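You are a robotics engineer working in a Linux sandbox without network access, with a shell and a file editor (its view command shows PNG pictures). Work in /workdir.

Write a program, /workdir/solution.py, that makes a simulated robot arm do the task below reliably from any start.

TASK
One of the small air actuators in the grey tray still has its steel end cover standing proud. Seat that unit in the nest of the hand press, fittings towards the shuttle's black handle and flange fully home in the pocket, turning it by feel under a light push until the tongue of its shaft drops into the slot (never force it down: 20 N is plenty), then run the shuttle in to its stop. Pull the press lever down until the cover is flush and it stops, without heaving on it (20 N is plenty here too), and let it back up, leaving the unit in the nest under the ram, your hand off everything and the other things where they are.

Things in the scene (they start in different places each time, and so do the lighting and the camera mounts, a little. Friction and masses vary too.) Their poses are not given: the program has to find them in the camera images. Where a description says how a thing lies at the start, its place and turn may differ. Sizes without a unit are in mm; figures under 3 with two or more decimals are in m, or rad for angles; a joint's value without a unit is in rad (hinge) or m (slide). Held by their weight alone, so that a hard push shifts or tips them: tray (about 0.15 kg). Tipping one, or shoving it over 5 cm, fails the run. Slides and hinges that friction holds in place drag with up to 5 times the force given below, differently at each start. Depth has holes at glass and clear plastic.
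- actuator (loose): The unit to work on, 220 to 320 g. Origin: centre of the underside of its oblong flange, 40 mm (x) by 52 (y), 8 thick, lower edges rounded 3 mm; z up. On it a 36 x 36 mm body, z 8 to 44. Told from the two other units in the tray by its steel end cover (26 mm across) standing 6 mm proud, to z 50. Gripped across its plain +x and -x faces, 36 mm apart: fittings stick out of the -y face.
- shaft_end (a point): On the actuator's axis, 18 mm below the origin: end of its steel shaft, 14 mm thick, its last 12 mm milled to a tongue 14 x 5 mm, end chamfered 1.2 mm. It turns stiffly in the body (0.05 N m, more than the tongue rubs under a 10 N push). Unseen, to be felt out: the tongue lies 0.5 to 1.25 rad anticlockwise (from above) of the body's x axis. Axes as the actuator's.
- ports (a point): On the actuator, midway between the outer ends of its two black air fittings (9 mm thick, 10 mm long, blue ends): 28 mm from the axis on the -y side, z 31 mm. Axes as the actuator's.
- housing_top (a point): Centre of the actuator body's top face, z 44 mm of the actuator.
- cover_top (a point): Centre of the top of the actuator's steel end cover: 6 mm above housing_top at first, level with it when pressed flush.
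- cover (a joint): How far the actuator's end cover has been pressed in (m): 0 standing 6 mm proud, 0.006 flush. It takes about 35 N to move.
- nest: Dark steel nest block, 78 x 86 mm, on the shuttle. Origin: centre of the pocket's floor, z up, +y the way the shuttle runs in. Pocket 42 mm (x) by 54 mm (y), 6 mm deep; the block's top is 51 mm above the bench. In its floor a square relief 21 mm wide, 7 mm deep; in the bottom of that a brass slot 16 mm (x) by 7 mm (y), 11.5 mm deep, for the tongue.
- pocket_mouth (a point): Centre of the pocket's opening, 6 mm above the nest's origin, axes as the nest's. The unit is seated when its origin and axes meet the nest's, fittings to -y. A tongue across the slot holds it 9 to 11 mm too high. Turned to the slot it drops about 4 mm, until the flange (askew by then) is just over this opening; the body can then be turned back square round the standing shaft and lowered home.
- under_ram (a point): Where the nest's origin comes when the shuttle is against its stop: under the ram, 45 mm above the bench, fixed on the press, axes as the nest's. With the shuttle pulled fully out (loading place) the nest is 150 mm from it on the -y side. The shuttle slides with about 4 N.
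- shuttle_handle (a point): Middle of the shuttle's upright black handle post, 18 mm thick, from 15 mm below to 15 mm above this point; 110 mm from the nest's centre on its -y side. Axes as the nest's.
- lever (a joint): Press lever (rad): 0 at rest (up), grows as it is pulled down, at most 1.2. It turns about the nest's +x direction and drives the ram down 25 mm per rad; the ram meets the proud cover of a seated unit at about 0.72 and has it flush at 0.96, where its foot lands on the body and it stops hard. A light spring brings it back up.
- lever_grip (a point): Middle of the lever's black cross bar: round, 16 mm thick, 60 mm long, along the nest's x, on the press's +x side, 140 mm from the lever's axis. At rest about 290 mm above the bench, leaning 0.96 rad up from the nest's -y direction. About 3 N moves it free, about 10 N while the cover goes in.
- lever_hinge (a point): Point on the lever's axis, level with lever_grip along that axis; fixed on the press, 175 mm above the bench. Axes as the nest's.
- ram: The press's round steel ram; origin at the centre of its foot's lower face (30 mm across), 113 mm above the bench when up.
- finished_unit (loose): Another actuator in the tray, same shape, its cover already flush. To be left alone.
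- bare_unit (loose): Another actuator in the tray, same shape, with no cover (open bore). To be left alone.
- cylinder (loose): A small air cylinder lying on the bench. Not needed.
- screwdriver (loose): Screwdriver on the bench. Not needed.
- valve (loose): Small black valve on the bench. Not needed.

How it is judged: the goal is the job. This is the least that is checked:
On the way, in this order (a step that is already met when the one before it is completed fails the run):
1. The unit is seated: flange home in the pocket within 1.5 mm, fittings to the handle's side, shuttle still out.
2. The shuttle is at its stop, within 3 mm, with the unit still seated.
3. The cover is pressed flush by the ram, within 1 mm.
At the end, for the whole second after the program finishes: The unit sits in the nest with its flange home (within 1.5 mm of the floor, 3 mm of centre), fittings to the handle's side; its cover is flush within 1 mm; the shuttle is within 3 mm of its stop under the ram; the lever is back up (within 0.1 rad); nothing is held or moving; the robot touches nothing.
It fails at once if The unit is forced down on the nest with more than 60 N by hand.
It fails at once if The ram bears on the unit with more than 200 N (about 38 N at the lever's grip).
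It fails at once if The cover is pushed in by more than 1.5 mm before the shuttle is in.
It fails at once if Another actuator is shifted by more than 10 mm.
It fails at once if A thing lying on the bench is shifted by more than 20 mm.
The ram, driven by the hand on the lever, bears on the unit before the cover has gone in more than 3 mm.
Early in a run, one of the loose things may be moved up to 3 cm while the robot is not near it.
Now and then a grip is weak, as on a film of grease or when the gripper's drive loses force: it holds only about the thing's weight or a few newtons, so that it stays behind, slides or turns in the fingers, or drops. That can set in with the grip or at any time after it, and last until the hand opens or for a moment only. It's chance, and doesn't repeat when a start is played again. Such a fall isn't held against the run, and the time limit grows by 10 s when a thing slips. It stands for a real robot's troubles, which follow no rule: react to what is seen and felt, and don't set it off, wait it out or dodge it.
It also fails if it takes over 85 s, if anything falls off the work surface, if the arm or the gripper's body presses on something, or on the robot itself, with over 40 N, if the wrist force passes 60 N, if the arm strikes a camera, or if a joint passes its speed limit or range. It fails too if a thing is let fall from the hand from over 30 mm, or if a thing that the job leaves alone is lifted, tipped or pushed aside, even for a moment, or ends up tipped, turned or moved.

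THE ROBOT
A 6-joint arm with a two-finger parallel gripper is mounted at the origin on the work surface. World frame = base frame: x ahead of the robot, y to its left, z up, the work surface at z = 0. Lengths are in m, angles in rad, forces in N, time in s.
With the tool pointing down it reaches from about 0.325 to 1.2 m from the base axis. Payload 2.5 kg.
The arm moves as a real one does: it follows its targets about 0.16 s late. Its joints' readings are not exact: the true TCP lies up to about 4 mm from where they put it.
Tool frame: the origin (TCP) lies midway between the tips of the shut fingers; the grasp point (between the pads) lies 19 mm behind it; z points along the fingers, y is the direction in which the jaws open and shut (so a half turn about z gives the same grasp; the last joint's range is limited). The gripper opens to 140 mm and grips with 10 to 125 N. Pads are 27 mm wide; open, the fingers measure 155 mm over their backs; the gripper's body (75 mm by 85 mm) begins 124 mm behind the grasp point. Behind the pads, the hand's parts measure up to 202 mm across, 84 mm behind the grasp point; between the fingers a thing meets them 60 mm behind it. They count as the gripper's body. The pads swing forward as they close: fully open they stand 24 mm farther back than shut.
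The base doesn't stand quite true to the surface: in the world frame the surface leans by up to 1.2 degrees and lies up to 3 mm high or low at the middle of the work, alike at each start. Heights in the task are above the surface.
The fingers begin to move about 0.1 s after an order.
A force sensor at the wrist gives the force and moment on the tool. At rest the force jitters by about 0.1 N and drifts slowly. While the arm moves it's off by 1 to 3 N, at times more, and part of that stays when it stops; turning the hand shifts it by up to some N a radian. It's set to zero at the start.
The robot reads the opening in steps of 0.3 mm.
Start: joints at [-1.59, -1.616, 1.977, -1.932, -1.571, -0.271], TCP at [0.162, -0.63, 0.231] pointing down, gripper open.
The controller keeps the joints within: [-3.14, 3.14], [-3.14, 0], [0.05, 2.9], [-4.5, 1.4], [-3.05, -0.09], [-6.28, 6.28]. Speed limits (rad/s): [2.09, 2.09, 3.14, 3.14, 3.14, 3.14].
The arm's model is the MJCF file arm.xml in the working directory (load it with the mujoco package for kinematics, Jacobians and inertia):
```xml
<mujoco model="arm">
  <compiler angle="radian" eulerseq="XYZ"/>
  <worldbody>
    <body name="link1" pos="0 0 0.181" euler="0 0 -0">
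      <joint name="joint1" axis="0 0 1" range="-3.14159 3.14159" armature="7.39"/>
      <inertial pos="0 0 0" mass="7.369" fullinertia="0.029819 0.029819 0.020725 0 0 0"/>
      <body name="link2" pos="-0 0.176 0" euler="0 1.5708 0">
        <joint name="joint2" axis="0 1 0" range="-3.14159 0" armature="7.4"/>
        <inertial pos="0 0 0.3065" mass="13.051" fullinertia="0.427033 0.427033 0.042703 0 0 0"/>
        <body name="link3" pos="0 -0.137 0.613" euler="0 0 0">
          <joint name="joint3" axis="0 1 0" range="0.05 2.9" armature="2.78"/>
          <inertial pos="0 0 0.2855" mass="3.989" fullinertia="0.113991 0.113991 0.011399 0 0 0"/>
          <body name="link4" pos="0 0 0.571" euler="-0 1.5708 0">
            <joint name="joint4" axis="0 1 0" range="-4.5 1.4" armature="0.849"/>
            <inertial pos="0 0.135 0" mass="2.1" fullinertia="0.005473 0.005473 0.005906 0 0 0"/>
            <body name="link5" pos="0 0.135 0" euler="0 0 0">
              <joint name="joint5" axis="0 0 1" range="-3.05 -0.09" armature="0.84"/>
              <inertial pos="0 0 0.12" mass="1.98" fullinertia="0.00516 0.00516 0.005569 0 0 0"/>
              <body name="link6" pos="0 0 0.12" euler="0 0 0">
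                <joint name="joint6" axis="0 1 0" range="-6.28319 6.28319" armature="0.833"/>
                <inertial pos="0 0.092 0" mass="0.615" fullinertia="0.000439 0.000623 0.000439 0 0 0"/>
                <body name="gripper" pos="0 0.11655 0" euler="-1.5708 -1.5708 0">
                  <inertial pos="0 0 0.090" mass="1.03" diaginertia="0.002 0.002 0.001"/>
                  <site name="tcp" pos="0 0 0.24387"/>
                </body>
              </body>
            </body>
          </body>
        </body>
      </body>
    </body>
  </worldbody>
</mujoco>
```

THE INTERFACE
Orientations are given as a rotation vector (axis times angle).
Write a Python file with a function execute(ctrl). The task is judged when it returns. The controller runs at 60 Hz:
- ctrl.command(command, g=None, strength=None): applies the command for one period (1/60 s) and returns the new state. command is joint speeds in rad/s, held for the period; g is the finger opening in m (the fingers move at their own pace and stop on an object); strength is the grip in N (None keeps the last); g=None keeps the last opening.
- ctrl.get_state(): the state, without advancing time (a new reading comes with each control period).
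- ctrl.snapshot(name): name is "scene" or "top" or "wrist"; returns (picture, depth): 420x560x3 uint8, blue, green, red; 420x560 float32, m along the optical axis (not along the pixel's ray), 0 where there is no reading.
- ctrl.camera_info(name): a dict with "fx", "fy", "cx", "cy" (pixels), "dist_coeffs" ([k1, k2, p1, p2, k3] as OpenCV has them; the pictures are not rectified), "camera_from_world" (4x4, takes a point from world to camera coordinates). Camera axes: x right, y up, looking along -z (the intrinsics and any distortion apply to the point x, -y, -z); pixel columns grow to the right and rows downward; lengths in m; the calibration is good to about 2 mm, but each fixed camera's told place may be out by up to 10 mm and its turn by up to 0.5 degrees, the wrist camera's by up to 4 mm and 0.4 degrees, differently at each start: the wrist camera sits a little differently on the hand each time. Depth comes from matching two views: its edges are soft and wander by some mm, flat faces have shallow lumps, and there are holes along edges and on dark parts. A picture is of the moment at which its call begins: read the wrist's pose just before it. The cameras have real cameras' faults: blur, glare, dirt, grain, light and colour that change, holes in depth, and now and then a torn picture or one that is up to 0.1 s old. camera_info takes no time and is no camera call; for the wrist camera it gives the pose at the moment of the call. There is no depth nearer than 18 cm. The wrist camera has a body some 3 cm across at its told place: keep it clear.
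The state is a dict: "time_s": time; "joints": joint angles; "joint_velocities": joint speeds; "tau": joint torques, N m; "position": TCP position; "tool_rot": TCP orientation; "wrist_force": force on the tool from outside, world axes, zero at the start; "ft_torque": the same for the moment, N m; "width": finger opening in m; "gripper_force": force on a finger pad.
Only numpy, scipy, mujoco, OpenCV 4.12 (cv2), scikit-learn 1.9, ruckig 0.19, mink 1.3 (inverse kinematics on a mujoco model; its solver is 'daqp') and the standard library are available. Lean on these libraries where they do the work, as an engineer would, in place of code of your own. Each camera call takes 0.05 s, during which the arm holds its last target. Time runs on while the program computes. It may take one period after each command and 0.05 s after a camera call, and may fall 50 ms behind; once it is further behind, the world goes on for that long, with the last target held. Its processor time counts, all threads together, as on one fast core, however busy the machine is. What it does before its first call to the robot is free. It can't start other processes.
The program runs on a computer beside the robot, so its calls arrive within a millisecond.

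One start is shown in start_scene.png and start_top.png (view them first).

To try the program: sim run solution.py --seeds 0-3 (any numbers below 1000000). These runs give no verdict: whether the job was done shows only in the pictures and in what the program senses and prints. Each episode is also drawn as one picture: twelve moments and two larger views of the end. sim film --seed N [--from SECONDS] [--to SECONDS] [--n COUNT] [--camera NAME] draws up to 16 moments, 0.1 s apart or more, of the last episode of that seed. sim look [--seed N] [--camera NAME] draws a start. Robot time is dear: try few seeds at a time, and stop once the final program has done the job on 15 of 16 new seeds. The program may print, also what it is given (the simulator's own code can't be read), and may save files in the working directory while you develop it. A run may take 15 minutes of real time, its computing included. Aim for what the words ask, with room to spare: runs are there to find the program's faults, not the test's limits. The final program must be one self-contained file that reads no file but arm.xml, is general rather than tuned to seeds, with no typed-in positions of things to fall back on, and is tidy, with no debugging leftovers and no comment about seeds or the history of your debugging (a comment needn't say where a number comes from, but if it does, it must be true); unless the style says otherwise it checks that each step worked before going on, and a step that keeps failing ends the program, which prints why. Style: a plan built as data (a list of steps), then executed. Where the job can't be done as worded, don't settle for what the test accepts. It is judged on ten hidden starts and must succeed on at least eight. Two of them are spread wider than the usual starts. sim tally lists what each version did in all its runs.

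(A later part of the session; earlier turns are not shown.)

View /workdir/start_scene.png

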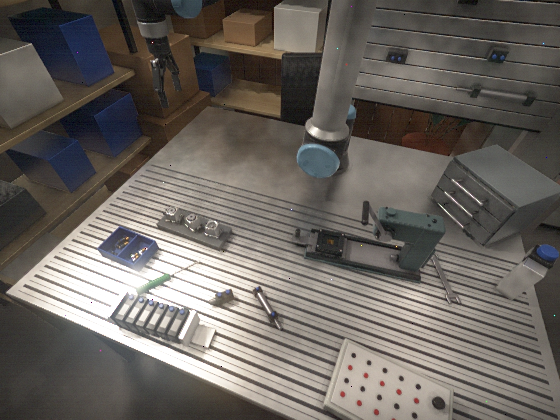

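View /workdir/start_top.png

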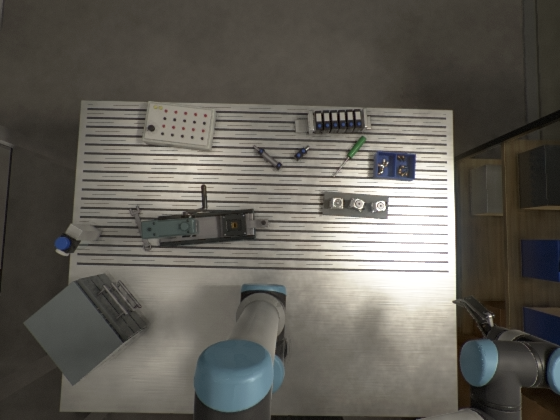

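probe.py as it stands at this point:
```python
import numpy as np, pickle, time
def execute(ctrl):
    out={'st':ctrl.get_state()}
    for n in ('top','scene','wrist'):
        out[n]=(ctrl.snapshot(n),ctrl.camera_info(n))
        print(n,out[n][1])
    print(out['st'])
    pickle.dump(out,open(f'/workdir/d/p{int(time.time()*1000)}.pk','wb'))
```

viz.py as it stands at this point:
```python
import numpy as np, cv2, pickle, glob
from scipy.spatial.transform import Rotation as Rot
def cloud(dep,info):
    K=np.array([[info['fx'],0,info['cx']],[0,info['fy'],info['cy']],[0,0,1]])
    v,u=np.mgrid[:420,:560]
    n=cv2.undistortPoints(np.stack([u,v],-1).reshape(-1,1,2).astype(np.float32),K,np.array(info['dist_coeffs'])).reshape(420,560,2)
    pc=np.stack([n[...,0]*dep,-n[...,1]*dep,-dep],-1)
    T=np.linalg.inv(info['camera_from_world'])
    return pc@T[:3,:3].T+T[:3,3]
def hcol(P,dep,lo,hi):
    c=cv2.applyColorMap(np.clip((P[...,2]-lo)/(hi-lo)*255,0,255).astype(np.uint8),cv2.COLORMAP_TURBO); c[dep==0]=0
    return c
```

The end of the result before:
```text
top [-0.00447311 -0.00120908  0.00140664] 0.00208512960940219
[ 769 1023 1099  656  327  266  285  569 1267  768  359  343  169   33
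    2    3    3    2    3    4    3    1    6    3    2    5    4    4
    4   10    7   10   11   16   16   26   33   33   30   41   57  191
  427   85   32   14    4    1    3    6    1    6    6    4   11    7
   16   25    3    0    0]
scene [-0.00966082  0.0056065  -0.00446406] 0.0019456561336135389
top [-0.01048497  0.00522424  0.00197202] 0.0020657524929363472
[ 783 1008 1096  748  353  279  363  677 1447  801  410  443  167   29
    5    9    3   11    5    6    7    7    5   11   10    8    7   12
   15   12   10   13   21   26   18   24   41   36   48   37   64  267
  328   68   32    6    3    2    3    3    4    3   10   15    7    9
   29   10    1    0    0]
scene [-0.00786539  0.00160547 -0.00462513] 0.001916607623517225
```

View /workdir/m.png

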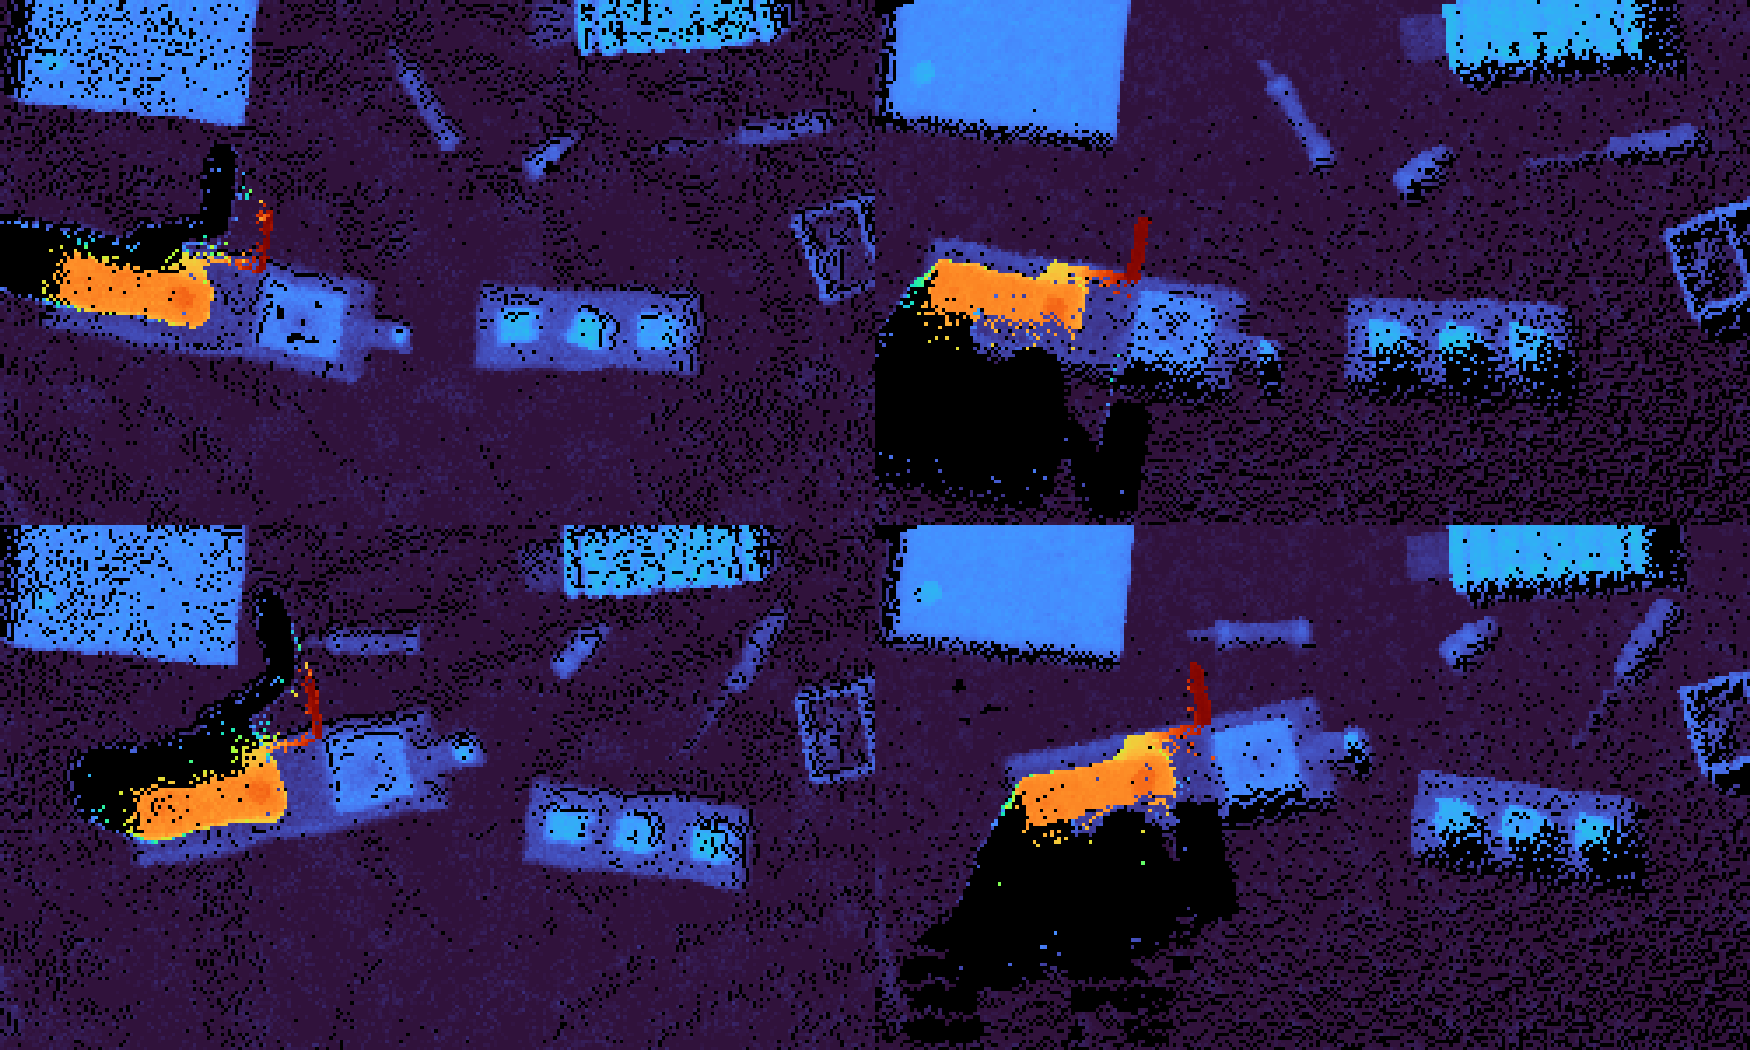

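```bash
cd /workdir; cat > base.py <<'E'
import numpy as np, cv2, mujoco, pickle, time
from scipy.spatial.transform import Rotation as Rot
from scipy import ndimage
DT=1/60
def rz(a): return Rot.from_rotvec([0,0,a]).as_matrix()
def down(yaw): return rz(yaw)@np.array([[0,-1,0],[-1,0,0],[0,0,-1.]])
class Arm:
    def __init__(s,ctrl):
        s.m=mujoco.MjModel.from_xml_path('arm.xml'); s.d=mujoco.MjData(s.m); s.c=ctrl
        s.st=ctrl.get_state(); s.q=s.st['joints'].copy(); s.p,s.R=s.fk(s.q); s.log=[]
    def fk(s,q):
        s.d.qpos[:]=q; mujoco.mj_kinematics(s.m,s.d); return s.d.site_xpos[0].copy(),s.d.site_xmat[0].reshape(3,3).copy()
    def ik(s,p,R,q):
        q=q.copy(); J=np.zeros((6,6))
        for _ in range(30):
            p0,R0=s.fk(q); e=np.r_[p-p0,Rot.from_matrix(R@R0.T).as_rotvec()]
            if abs(e).max()<1e-6: break
            mujoco.mj_comPos(s.m,s.d); mujoco.mj_jacSite(s.m,s.d,J[:3],J[3:],0)
            dq=np.linalg.solve(J,e); q+=dq/max(1,abs(dq).max()/.4)
        return q
    def step(s,p,R,g=None,strength=None):
        q=s.ik(p,R,s.q); s.st=s.c.command((q-s.q)/DT,g,strength); s.q=q; s.p,s.R=p.copy(),R
        s.log.append((s.st,p.copy(),q))
    def move(s,p,R,T,g=None):
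        p0,R0=s.p,s.R; r=Rot.from_matrix(R@R0.T).as_rotvec(); n=int(T*60)
        for i in range(1,n+1):
            u=i/n; u=u**3*(10-15*u+6*u*u); s.step(p0+u*(p-p0),Rot.from_rotvec(u*r).as_matrix()@R0,g)
    def wait(s,T,g=None,strength=None):
        for i in range(int(T*60)): s.step(s.p,s.R,g,strength)
def cloud(dep,info):
    K=np.array([[info['fx'],0,info['cx']],[0,info['fy'],info['cy']],[0,0,1]])
    v,u=np.mgrid[:420,:560]
    n=cv2.undistortPoints(np.stack([u,v],-1).reshape(-1,1,2).astype(np.float32),K,np.array(info['dist_coeffs'])).reshape(420,560,2)
    pc=np.stack([n[...,0]*dep,-n[...,1]*dep,-dep],-1)
    T=np.linalg.inv(info['camera_from_world'])
    return pc@T[:3,:3].T+T[:3,3]
def patch(x0,x1,y0,y1,z,nx,ny):
    return np.array([(x,y,z) for x in np.linspace(x0,x1,nx) for y in np.linspace(y0,y1,ny)])/1000
PRESS=np.vstack([patch(-31,31,-35,35,50,4,4),patch(-20,20,132,285,222,3,7),patch(-35,35,58,95,18,3,2),patch(-35,35,-56,-62,20,3,1),patch(0,0,-110,-110,55,1,1),patch(-68,-68,-60,90,0,1,5),patch(68,68,-60,10,0,1,3)])
TRAY=np.vstack([patch(-9,9,y-9,y+9,62,2,2) for y in(-80,0,80)]+[patch(-39,39,-115,115,20,2,9),patch(-62,62,-115,115,0,2,5),patch(-30,30,-142,142,0,3,2)])
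def coarse(dep,info):
    P=cloud(dep,info)[dep>0]; P=P[(P[:,0]>.2)&(P[:,0]<1.1)&(abs(P[:,1])<.7)]
    A=np.c_[P[:,:2],np.ones(len(P))]; w=abs(P[:,2])<.025
    for t in (.01,.005,.004): c=np.linalg.lstsq(A[w],P[w,2],rcond=None)[0]; w=abs(A@c-P[:,2])<t
    P[:,2]-=A@c; C=.005; o=np.array([-.2,-1.1])
    H=np.full((340,440),-1.,np.float32); ij=((P[:,:2]-o)/C+.5).astype(int); np.maximum.at(H,tuple(ij.T),P[:,2])
    H=np.where(H<-.5,cv2.dilate(H,np.ones((3,3))),H)
    res=[]
    for M,z in((PRESS,.045),(TRAY,.06)):
        cand=np.argwhere(abs(H-z)<.02); flat=cand[:,0]*440+cand[:,1]; best=(9,)
        for a in np.arange(-np.pi,np.pi,.08):
            off=np.rint(M[:,:2]@rz(a)[:2,:2].T/C).astype(int)@[440,1]
            cost=np.minimum(abs(H.ravel()[flat[:,None]+off]-M[:,2].astype(np.float32)),.02).mean(1); i=cost.argmin()
            if cost[i]<best[0]: best=(cost[i],cand[i]*C+o,a)
        res.append(best)
    return c,res
E
cat > probe.py <<'E'
import sys; sys.path.insert(0,'/workdir')
exec(open('/workdir/base.py').read())
def execute(ctrl):
    a=Arm(ctrl); out={}
    def snap(k,n='wrist',N=2):
        out[k]=[]
        for i in range(N):
            st=ctrl.get_state(); info=ctrl.camera_info(n); out[k].append((ctrl.snapshot(n),info,st))
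    snap('top','top',1); snap('scene','scene',1)
    t=time.process_time(); c,(pr,tr)=coarse(out['top'][0][0][1],out['top'][0][1]); print(c,pr,tr,time.process_time()-t)
    out['coarse']=(c,pr,tr)
    ty=(tr[2]+np.pi/2)%np.pi-np.pi/2
    a.move(np.r_[tr[1],.2],down(ty),2.2); a.wait(.5); snap('tray200')
    a.move(np.r_[tr[1],.11],down(ty),.8); a.wait(.5); snap('tray110')
    a.move(np.r_[tr[1],.2],down(ty),.8)
    a.move(np.r_[pr[1],.2]+rz(pr[2])@[0,-.03,0],down(pr[2]),1.5,g=.06); a.wait(.5); snap('nest200')
    a.move(np.r_[pr[1],.10]+rz(pr[2])@[0,-.02,0],down(pr[2]),.8); a.wait(.5); snap('nest100'); snap('scene2','scene',1)
    a.move(np.r_[pr[1],.10]+rz(pr[2])@[0,-.02,0],down(pr[2]-1.2),1.2); a.wait(.5); snap('nestrot')
    a.wait(1.,g=0.); snap('shut')
    out['log']=a.log
    pickle.dump(out,open(f'/workdir/d/w{int(pr[1][0]*1000)}_{int(pr[1][1]*1000)}.pk','wb'))
E
time sim run probe.py --seeds 1-4; ls d
```

```text
seed 1: ran (12.9 s, 0.05 s of it while the program computed)
  peaks (forces smoothed over 0.04 s; joint_speed as a share of its limit): {'wrist_N': 1.21, 'joint_speed': 0.57}
  printed:
    [-0.01096817  0.00510635  0.00217368] (np.float32(0.004466685), array([0.625, 0.08 ]), np.float64(0.21840734641020987)) (np.float32(0.003634676), array([ 0.545, -0.225]), np.float64(3.0184073464102124)) 0.1633512490000001
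seed 2: ran (12.94 s, 0.09 s of it while the program computed)
  peaks (forces smoothed over 0.04 s; joint_speed as a share of its limit): {'wrist_N': 1.2, 'joint_speed': 0.57}
  printed:
    [-0.00534676 -0.00103146  0.00175523] (np.float32(0.0031218783), array([0.535, 0.15 ]), np.float64(-0.1815926535897905)) (np.float32(0.0035446007), array([ 0.52 , -0.175]), np.float64(3.0984073464102124)) 0.24099441199999994
seed 3: ran (13.05 s, 0.2 s of it while the program computed)
  peaks (forces smoothed over 0.04 s; joint_speed as a share of its limit): {'wrist_N': 1.27, 'joint_speed': 0.57}
  printed:
    [-0.01048616 -0.00843477  0.0057256 ] (np.float32(0.0031266909), array([0.51 , 0.125]), np.float64(0.058407346410209726)) (np.float32(0.003609567), array([ 0.5 , -0.23]), np.float64(0.21840734641020987)) 0.259019039
seed 4: ran (12.94 s, 0.09 s of it while the program computed)
  peaks (forces smoothed over 0.04 s; joint_speed as a share of its limit): {'wrist_N': 1.37, 'joint_speed': 0.57}
  printed:
    [-0.01184708 -0.00250836 -0.00849907] (np.float32(0.0031542878), array([0.505, 0.03 ]), np.float64(-0.1815926535897905)) (np.float32(0.00378132), array([ 0.545, -0.345]), np.float64(2.9384073464102123)) 0.21166692499999995
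seed 1 drawn, picture: /workdir/pics/film_6_1.png
seed 2 drawn, picture: /workdir/pics/film_6_2.png
seed 3 drawn, picture: /workdir/pics/film_6_3.png
seed 4 drawn, picture: /workdir/pics/film_6_4.png
4 run
p1799218943010.pk
p1799218943462.pk
w504_30.pk
w510_125.pk
w534_149.pk
w625_79.pk

real	0m33.721s
user	0m0.044s
sys	0m0.000s
```

```bash
cd /workdir; python -c "
from viz import *
for j,f in enumerate(sorted(glob.glob('d/w*'))):
    o=pickle.load(open(f,'rb')); a=[];b=[]
    for k in ('tray200','tray110','nest200','nest100','nestrot','shut'):
        (im,dep),info,st=o[k][0]; P=cloud(dep,info); a.append(im); b.append(hcol(P,dep,-.01,.08))
    cv2.imwrite(f'm{j}.png',np.vstack([np.hstack(a[:3]),np.hstack(b[:3]),np.hstack(a[3:]),np.hstack(b[3:])]))
"
```

View /workdir/m0.png

View /workdir/m2.png

View /workdir/pics/film_6_1.png

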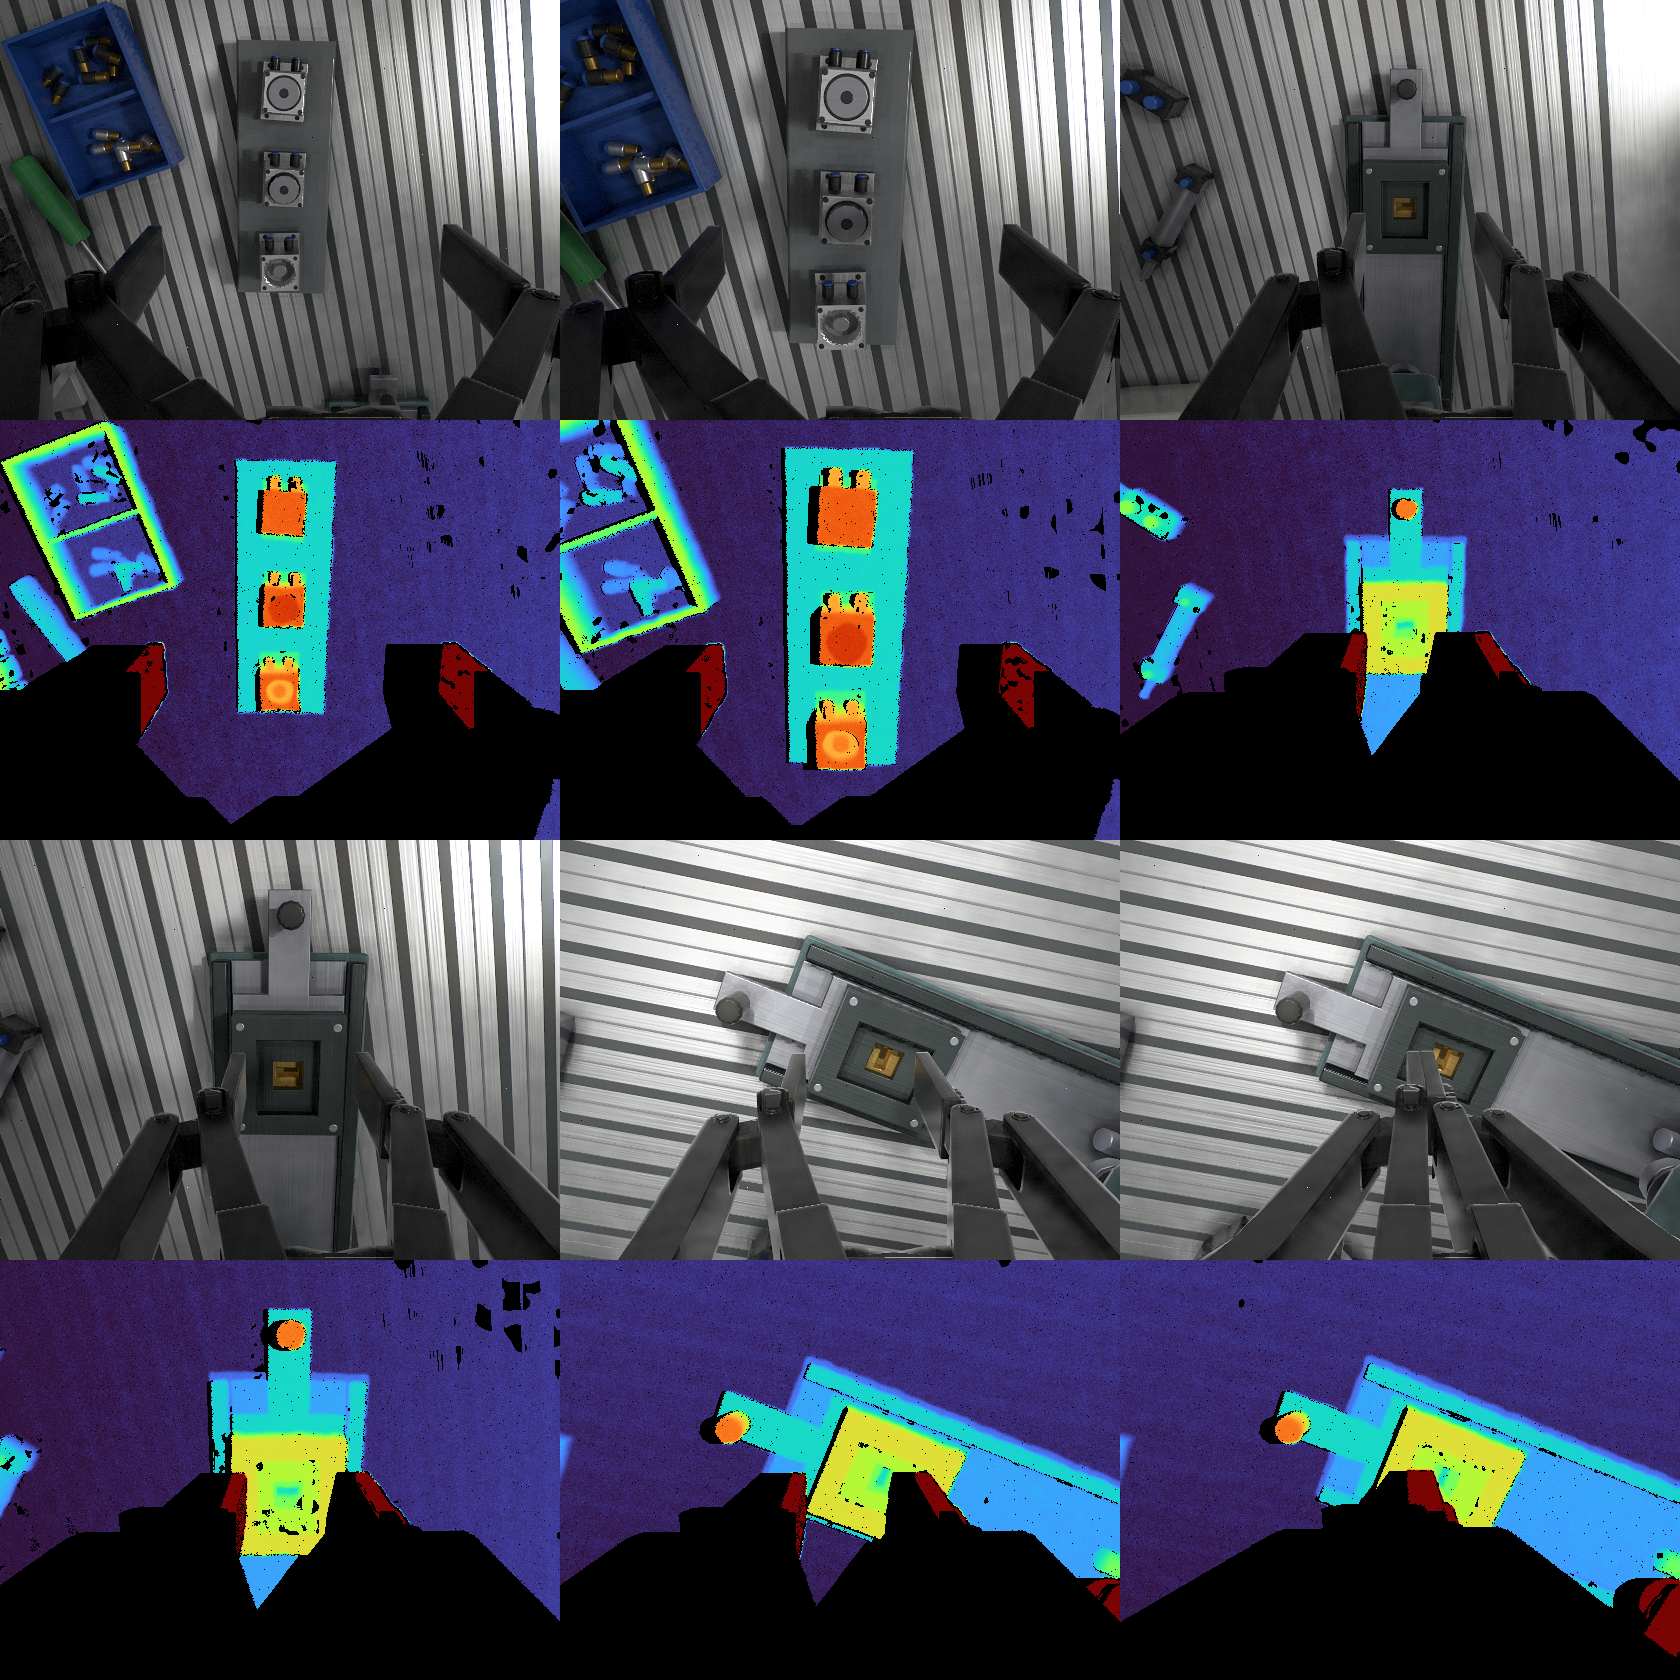

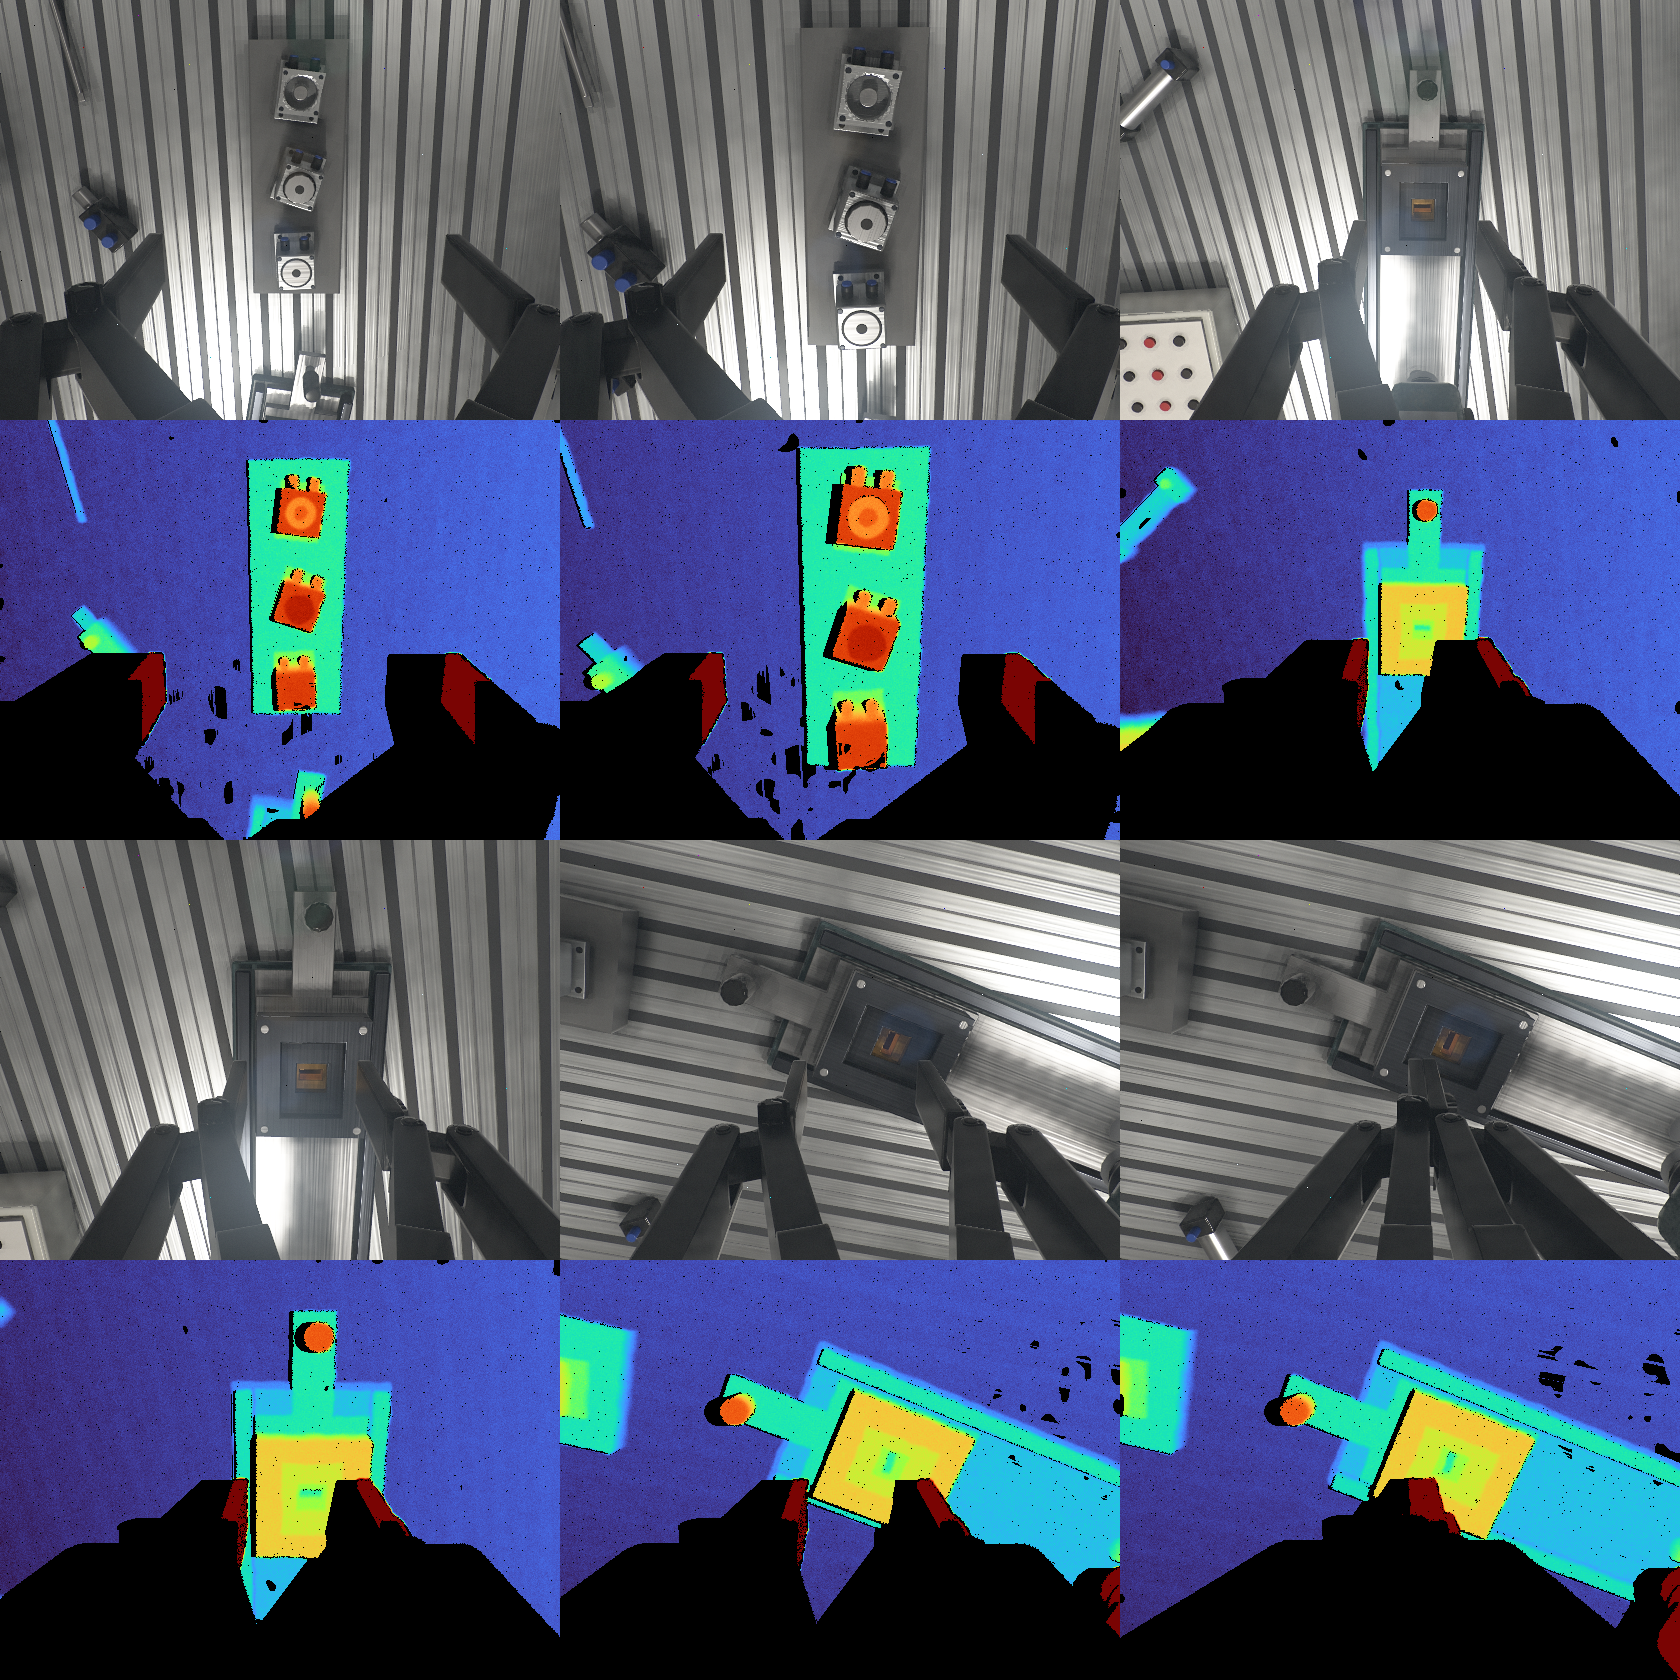

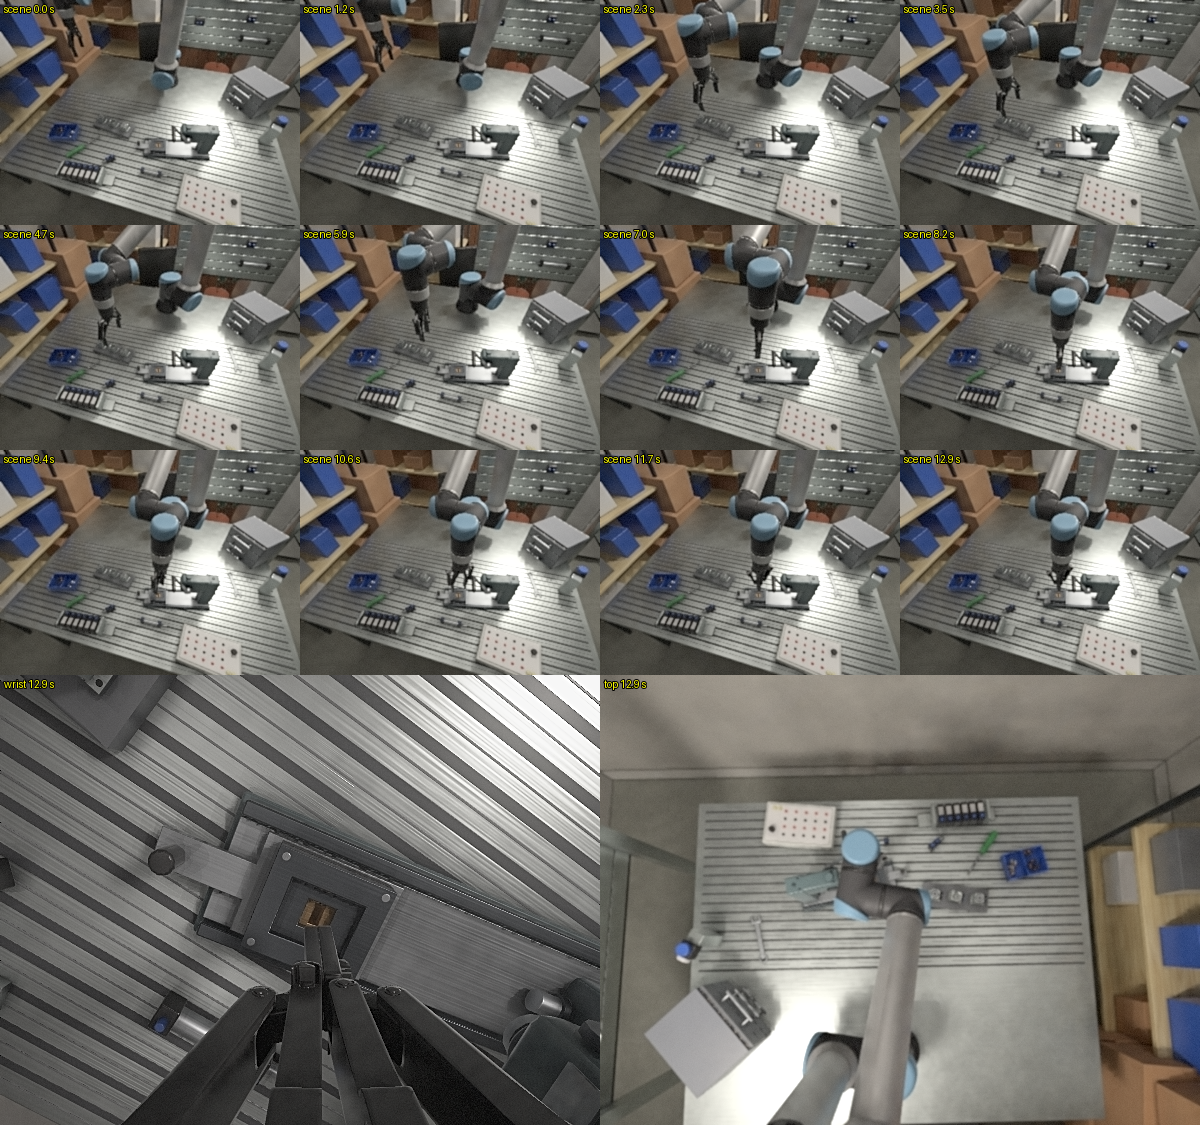

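```bash
cd /workdir; cat > an.py <<'E'
from base import *
import glob
def ortho(im,info,o,R,half=.06,res=.00025):
    n=int(half/res); g=np.arange(-n,n+1)*res; X,Y=np.meshgrid(g,-g)
    P=o+X[...,None]*R[:,0]+Y[...,None]*R[:,1]; T=info['camera_from_world']; c=P@T[:3,:3].T+T[:3,3]
    u=info['fx']*c[...,0]/-c[...,2]+info['cx']; v=info['fy']*c[...,1]/c[...,2]+info['cy']
    return cv2.remap(im,u.astype(np.float32),v.astype(np.float32),cv2.INTER_CUBIC if im.ndim==3 else cv2.INTER_NEAREST)
def plane(P):
    A=np.c_[P[:,:2],np.ones(len(P))]; w=abs(P[:,2])<.02
    for t in (.006,.003,.002,.002): c=np.linalg.lstsq(A[w],P[w,2],rcond=None)[0]; w=abs(A@c-P[:,2])<t
    return c
if __name__=='__main__':
  rows=[]
  for f in sorted(glob.glob('d/w*')):
    o=pickle.load(open(f,'rb')); c,pr,tr=o['coarse']; row=[]
    for k in ('tray200','tray110','nest200','nest100','nestrot'):
        (im,dep),info,st=o[k][0]; P=cloud(dep,info); c=plane(P[dep>0]); print(k,c.round(4),end=' ')
        h=P[...,2]-P[...,:2]@c[:2]-c[2]
        ctr,yaw,z=(tr[1],(tr[2]+np.pi/2)%np.pi-np.pi/2,.064) if k[0]=='t' else (pr[1],pr[2],.051)
        m=(dep>0)&(np.linalg.norm(P[...,:2]-ctr,axis=-1)<.12)
        hh,e=np.histogram(h[m],np.arange(.005,.08,.0005)); print([round(e[i]*1000+.25,1) for i in range(2,len(hh)-2) if hh[i]==hh[max(0,i-3):i+4].max() and hh[i]>60])
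        if k in('tray110','nest100'):
            O=np.r_[ctr,z+ctr@c[:2]+c[2]]; hc=cv2.applyColorMap(np.clip((h-z+.02)/.03*255,0,255).astype(np.uint8),cv2.COLORMAP_TURBO); hc[dep==0]=0
            row+=[ortho(im,info,O,rz(yaw),.05),ortho(hc,info,O,rz(yaw),.05)]
    rows.append(np.hstack(row))
  cv2.imwrite('m.png',np.vstack(rows))
  L=o['log']; 
  for i in range(0,len(L),20): s,p,q=L[i]; print(round(s['time_s'],2),((s['position']-p)*1000).round(2),s['wrist_force'].round(2),s['ft_torque'].round(3),round(s['width'],4))
E
python an.py
```

View /workdir/m.png

```text
tray200 [-0.0074  0.0015 -0.003 ] [np.float64(24.7), np.float64(32.7), np.float64(59.7), np.float64(69.2), np.float64(75.2)]
tray110 [-0.0006 -0.0015 -0.0067] [np.float64(23.7), np.float64(31.7), np.float64(43.2), np.float64(58.7), np.float64(64.2), np.float64(68.2), np.float64(74.2)]
nest200 [-0.0098  0.002  -0.0027] [np.float64(9.7), np.float64(17.2), np.float64(24.7), np.float64(37.7), np.float64(45.2), np.float64(51.2), np.float64(65.7)]
nest100 [-0.0101  0.002  -0.0023] [np.float64(9.7), np.float64(12.7), np.float64(16.7), np.float64(24.7), np.float64(38.2), np.float64(44.7), np.float64(50.7), np.float64(65.7)]
nestrot [-0.0063  0.0009 -0.0039] [np.float64(9.2), np.float64(16.7), np.float64(24.2), np.float64(37.7), np.float64(44.7), np.float64(50.7), np.float64(65.7)]
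tray200 [-0.0078  0.0031  0.0028] [np.float64(24.7), np.float64(32.7), np.float64(59.7), np.float64(68.7), np.float64(74.7)]
tray110 [-0.0079  0.0032  0.0029] [np.float64(24.7), np.float64(32.7), np.float64(59.7), np.float64(64.7), np.float64(69.2), np.float64(74.7)]
nest200 [-0.009   0.002   0.0017] [np.float64(9.2), np.float64(16.7), np.float64(24.7), np.float64(37.7), np.float64(44.7), np.float64(51.2)]
nest100 [-0.0092  0.0019  0.0019] [np.float64(9.2), np.float64(16.7), np.float64(24.7), np.float64(37.7), np.float64(44.7), np.float64(50.7), np.float64(65.2)]
nestrot [-0.0084 -0.0017  0.0019] [np.float64(9.7), np.float64(16.7), np.float64(24.7), np.float64(37.2), np.float64(45.2), np.float64(50.7), np.float64(65.7)]
tray200 [-0.0137  0.0006  0.0049] [np.float64(24.7), np.float64(32.2), np.float64(59.2), np.float64(64.2), np.float64(68.7), np.float64(75.2)]
tray110 [-0.0137  0.0008  0.0046] [np.float64(24.7), np.float64(32.7), np.float64(59.2), np.float64(64.2), np.float64(68.7), np.float64(74.7)]
nest200 [-0.0151  0.0002  0.0047] [np.float64(9.2), np.float64(16.7), np.float64(24.2), np.float64(38.2), np.float64(45.2), np.float64(50.7), np.float64(65.7)]
nest100 [-0.0153  0.0002  0.0045] [np.float64(9.7), np.float64(16.7), np.float64(24.2), np.float64(37.7), np.float64(44.7), np.float64(50.7), np.float64(65.7)]
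nestrot [-0.0118  0.0034  0.0023] [np.float64(9.7), np.float64(16.7), np.float64(24.2), np.float64(37.7), np.float64(44.7), np.float64(50.7), np.float64(65.2)]
tray200 [-0.0087  0.0022  0.0035] [np.float64(24.7), np.float64(32.7), np.float64(59.2), np.float64(64.2), np.float64(68.7), np.float64(74.7)]
tray110 [-0.0088  0.0023  0.0033] [np.float64(24.7), np.float64(32.7), np.float64(58.7), np.float64(64.2), np.float64(68.7), np.float64(74.7)]
nest200 [-0.0107  0.0019  0.0031] [np.float64(9.7), np.float64(16.7), np.float64(24.2), np.float64(38.2), np.float64(44.7), np.float64(50.7)]
nest100 [-0.0108  0.0018  0.0029] [np.float64(9.7), np.float64(12.7), np.float64(16.7), np.float64(24.2), np.float64(37.2), np.float64(44.7), np.float64(50.7)]
nestrot [-0.009  -0.      0.0018] [np.float64(9.2), np.float64(16.7), np.float64(24.2), np.float64(37.7), np.float64(44.7), np.float64(50.7)]
0.17 [-0.   -0.    0.01] [-0.01  0.1   0.01] [ 0.002  0.003 -0.003] 0.1399
0.5 [-8.59 -9.09  0.69] [-0.58  0.39  0.6 ] [-0.07   0.075 -0.011] 0.1399
0.83 [-29.85 -31.97   2.5 ] [-2.17 -0.98  0.16] [-0.103  0.101  0.   ] 0.1399
1.17 [-45.64 -49.87   3.95] [-2.89 -1.84 -2.63] [-0.056  0.057 -0.003] 0.1399
1.5 [-46.33 -51.28   3.98] [-0.31  0.04 -0.41] [ 0.026 -0.024  0.001] 0.1399
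1.83 [-31.75 -35.01   2.73] [0.54 1.52 2.98] [ 0.087 -0.086 -0.016] 0.1399
2.17 [-10.43 -11.31   0.92] [ 0.98  1.32 -0.91] [ 0.113 -0.082 -0.012] 0.1399
2.5 [-0.4  -0.41  0.03] [-0.27  0.21  0.  ] [ 0.024 -0.004 -0.012] 0.1399
2.83 [-0.   -0.01  0.01] [-0.54  0.04 -0.16] [ 0.004  0.009 -0.001] 0.1399
3.27 [ 0.27 -0.21 20.11] [-0.2   0.18  0.48] [ 0.01  -0.002 -0.011] 0.1399
3.6 [ 0.16 -0.13 21.85] [-0.48 -0.36 -2.34] [-0.006  0.    -0.005] 0.1399
3.93 [-0.11  0.08  0.71] [-0.87  0.   -0.58] [ 0.004  0.01  -0.007] 0.1399
4.37 [ 0. -0.  0.] [-0.47 -0.08  0.15] [-0.001  0.013 -0.004] 0.1399
4.7 [ -0.23   0.17 -23.19] [ 0.55 -1.27 -2.07] [ 0.002  0.007 -0.006] 0.1399
5.03 [  0.35  -0.27 -18.7 ] [-1.02 -0.77  1.59] [-0.007  0.013 -0.005] 0.1399
5.37 [-1.69 -5.8  -0.45] [-0.69 -0.78 -0.31] [-0.076  0.034 -0.012] 0.1135
5.7 [-1.122e+01 -3.665e+01 -1.000e-02] [-1.55 -1.67 -1.19] [-0.155  0.055 -0.01 ] 0.06
6.03 [-1.532e+01 -5.157e+01  5.000e-02] [-0.32 -1.78  1.88] [-0.012  0.007 -0.007] 0.06
6.37 [ -9.02 -30.51   0.08] [-0.64  1.67 -1.31] [ 0.148 -0.041 -0.007] 0.06
6.7 [-0.83 -2.72  0.  ] [-0.79 -0.63  0.49] [ 0.084 -0.013  0.003] 0.06
7.03 [-0.01 -0.04  0.  ] [0.25 0.12 0.03] [0.004 0.005 0.005] 0.06
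7.47 [ 0.4  -1.08 10.97] [ 0.36 -0.44  1.66] [-0.007  0.003 -0.003] 0.06
7.8 [ 1.18 -3.2  31.92] [-1.24 -0.52  2.12] [0.009 0.011 0.005] 0.06
8.13 [-0.21 -0.27  2.87] [ 0.25  0.27 -0.58] [0.004 0.018 0.01 ] 0.06
8.47 [-0.01 -0.    0.04] [0.   0.05 0.1 ] [0.006 0.007 0.001] 0.06
8.95 [0.   0.   0.01] [-0.36  0.08 -0.22] [-0.005  0.011  0.001] 0.06
9.28 [0.   0.   0.01] [0.24 0.02 0.61] [-0.001  0.013  0.002] 0.06
9.62 [ 0.   -0.    0.01] [-2.16 -0.39  0.7 ] [-0.001  0.009 -0.017] 0.06
9.95 [ 0.   -0.    0.01] [-1.71 -0.01 -0.24] [ 0.004  0.017 -0.009] 0.06
10.28 [ 0.   -0.    0.01] [-1.34 -0.12  0.07] [-0.     0.012 -0.008] 0.06
10.72 [ 0.   -0.    0.01] [-1.54 -0.04  0.05] [ 0.003  0.021 -0.006] 0.0334
11.05 [ 0.   -0.    0.01] [-1.45 -0.01  0.11] [-0.005  0.025 -0.007] 0.0
11.38 [0.   0.   0.01] [-1.35 -0.08  0.16] [ 0.004  0.02  -0.002] 0.0
```

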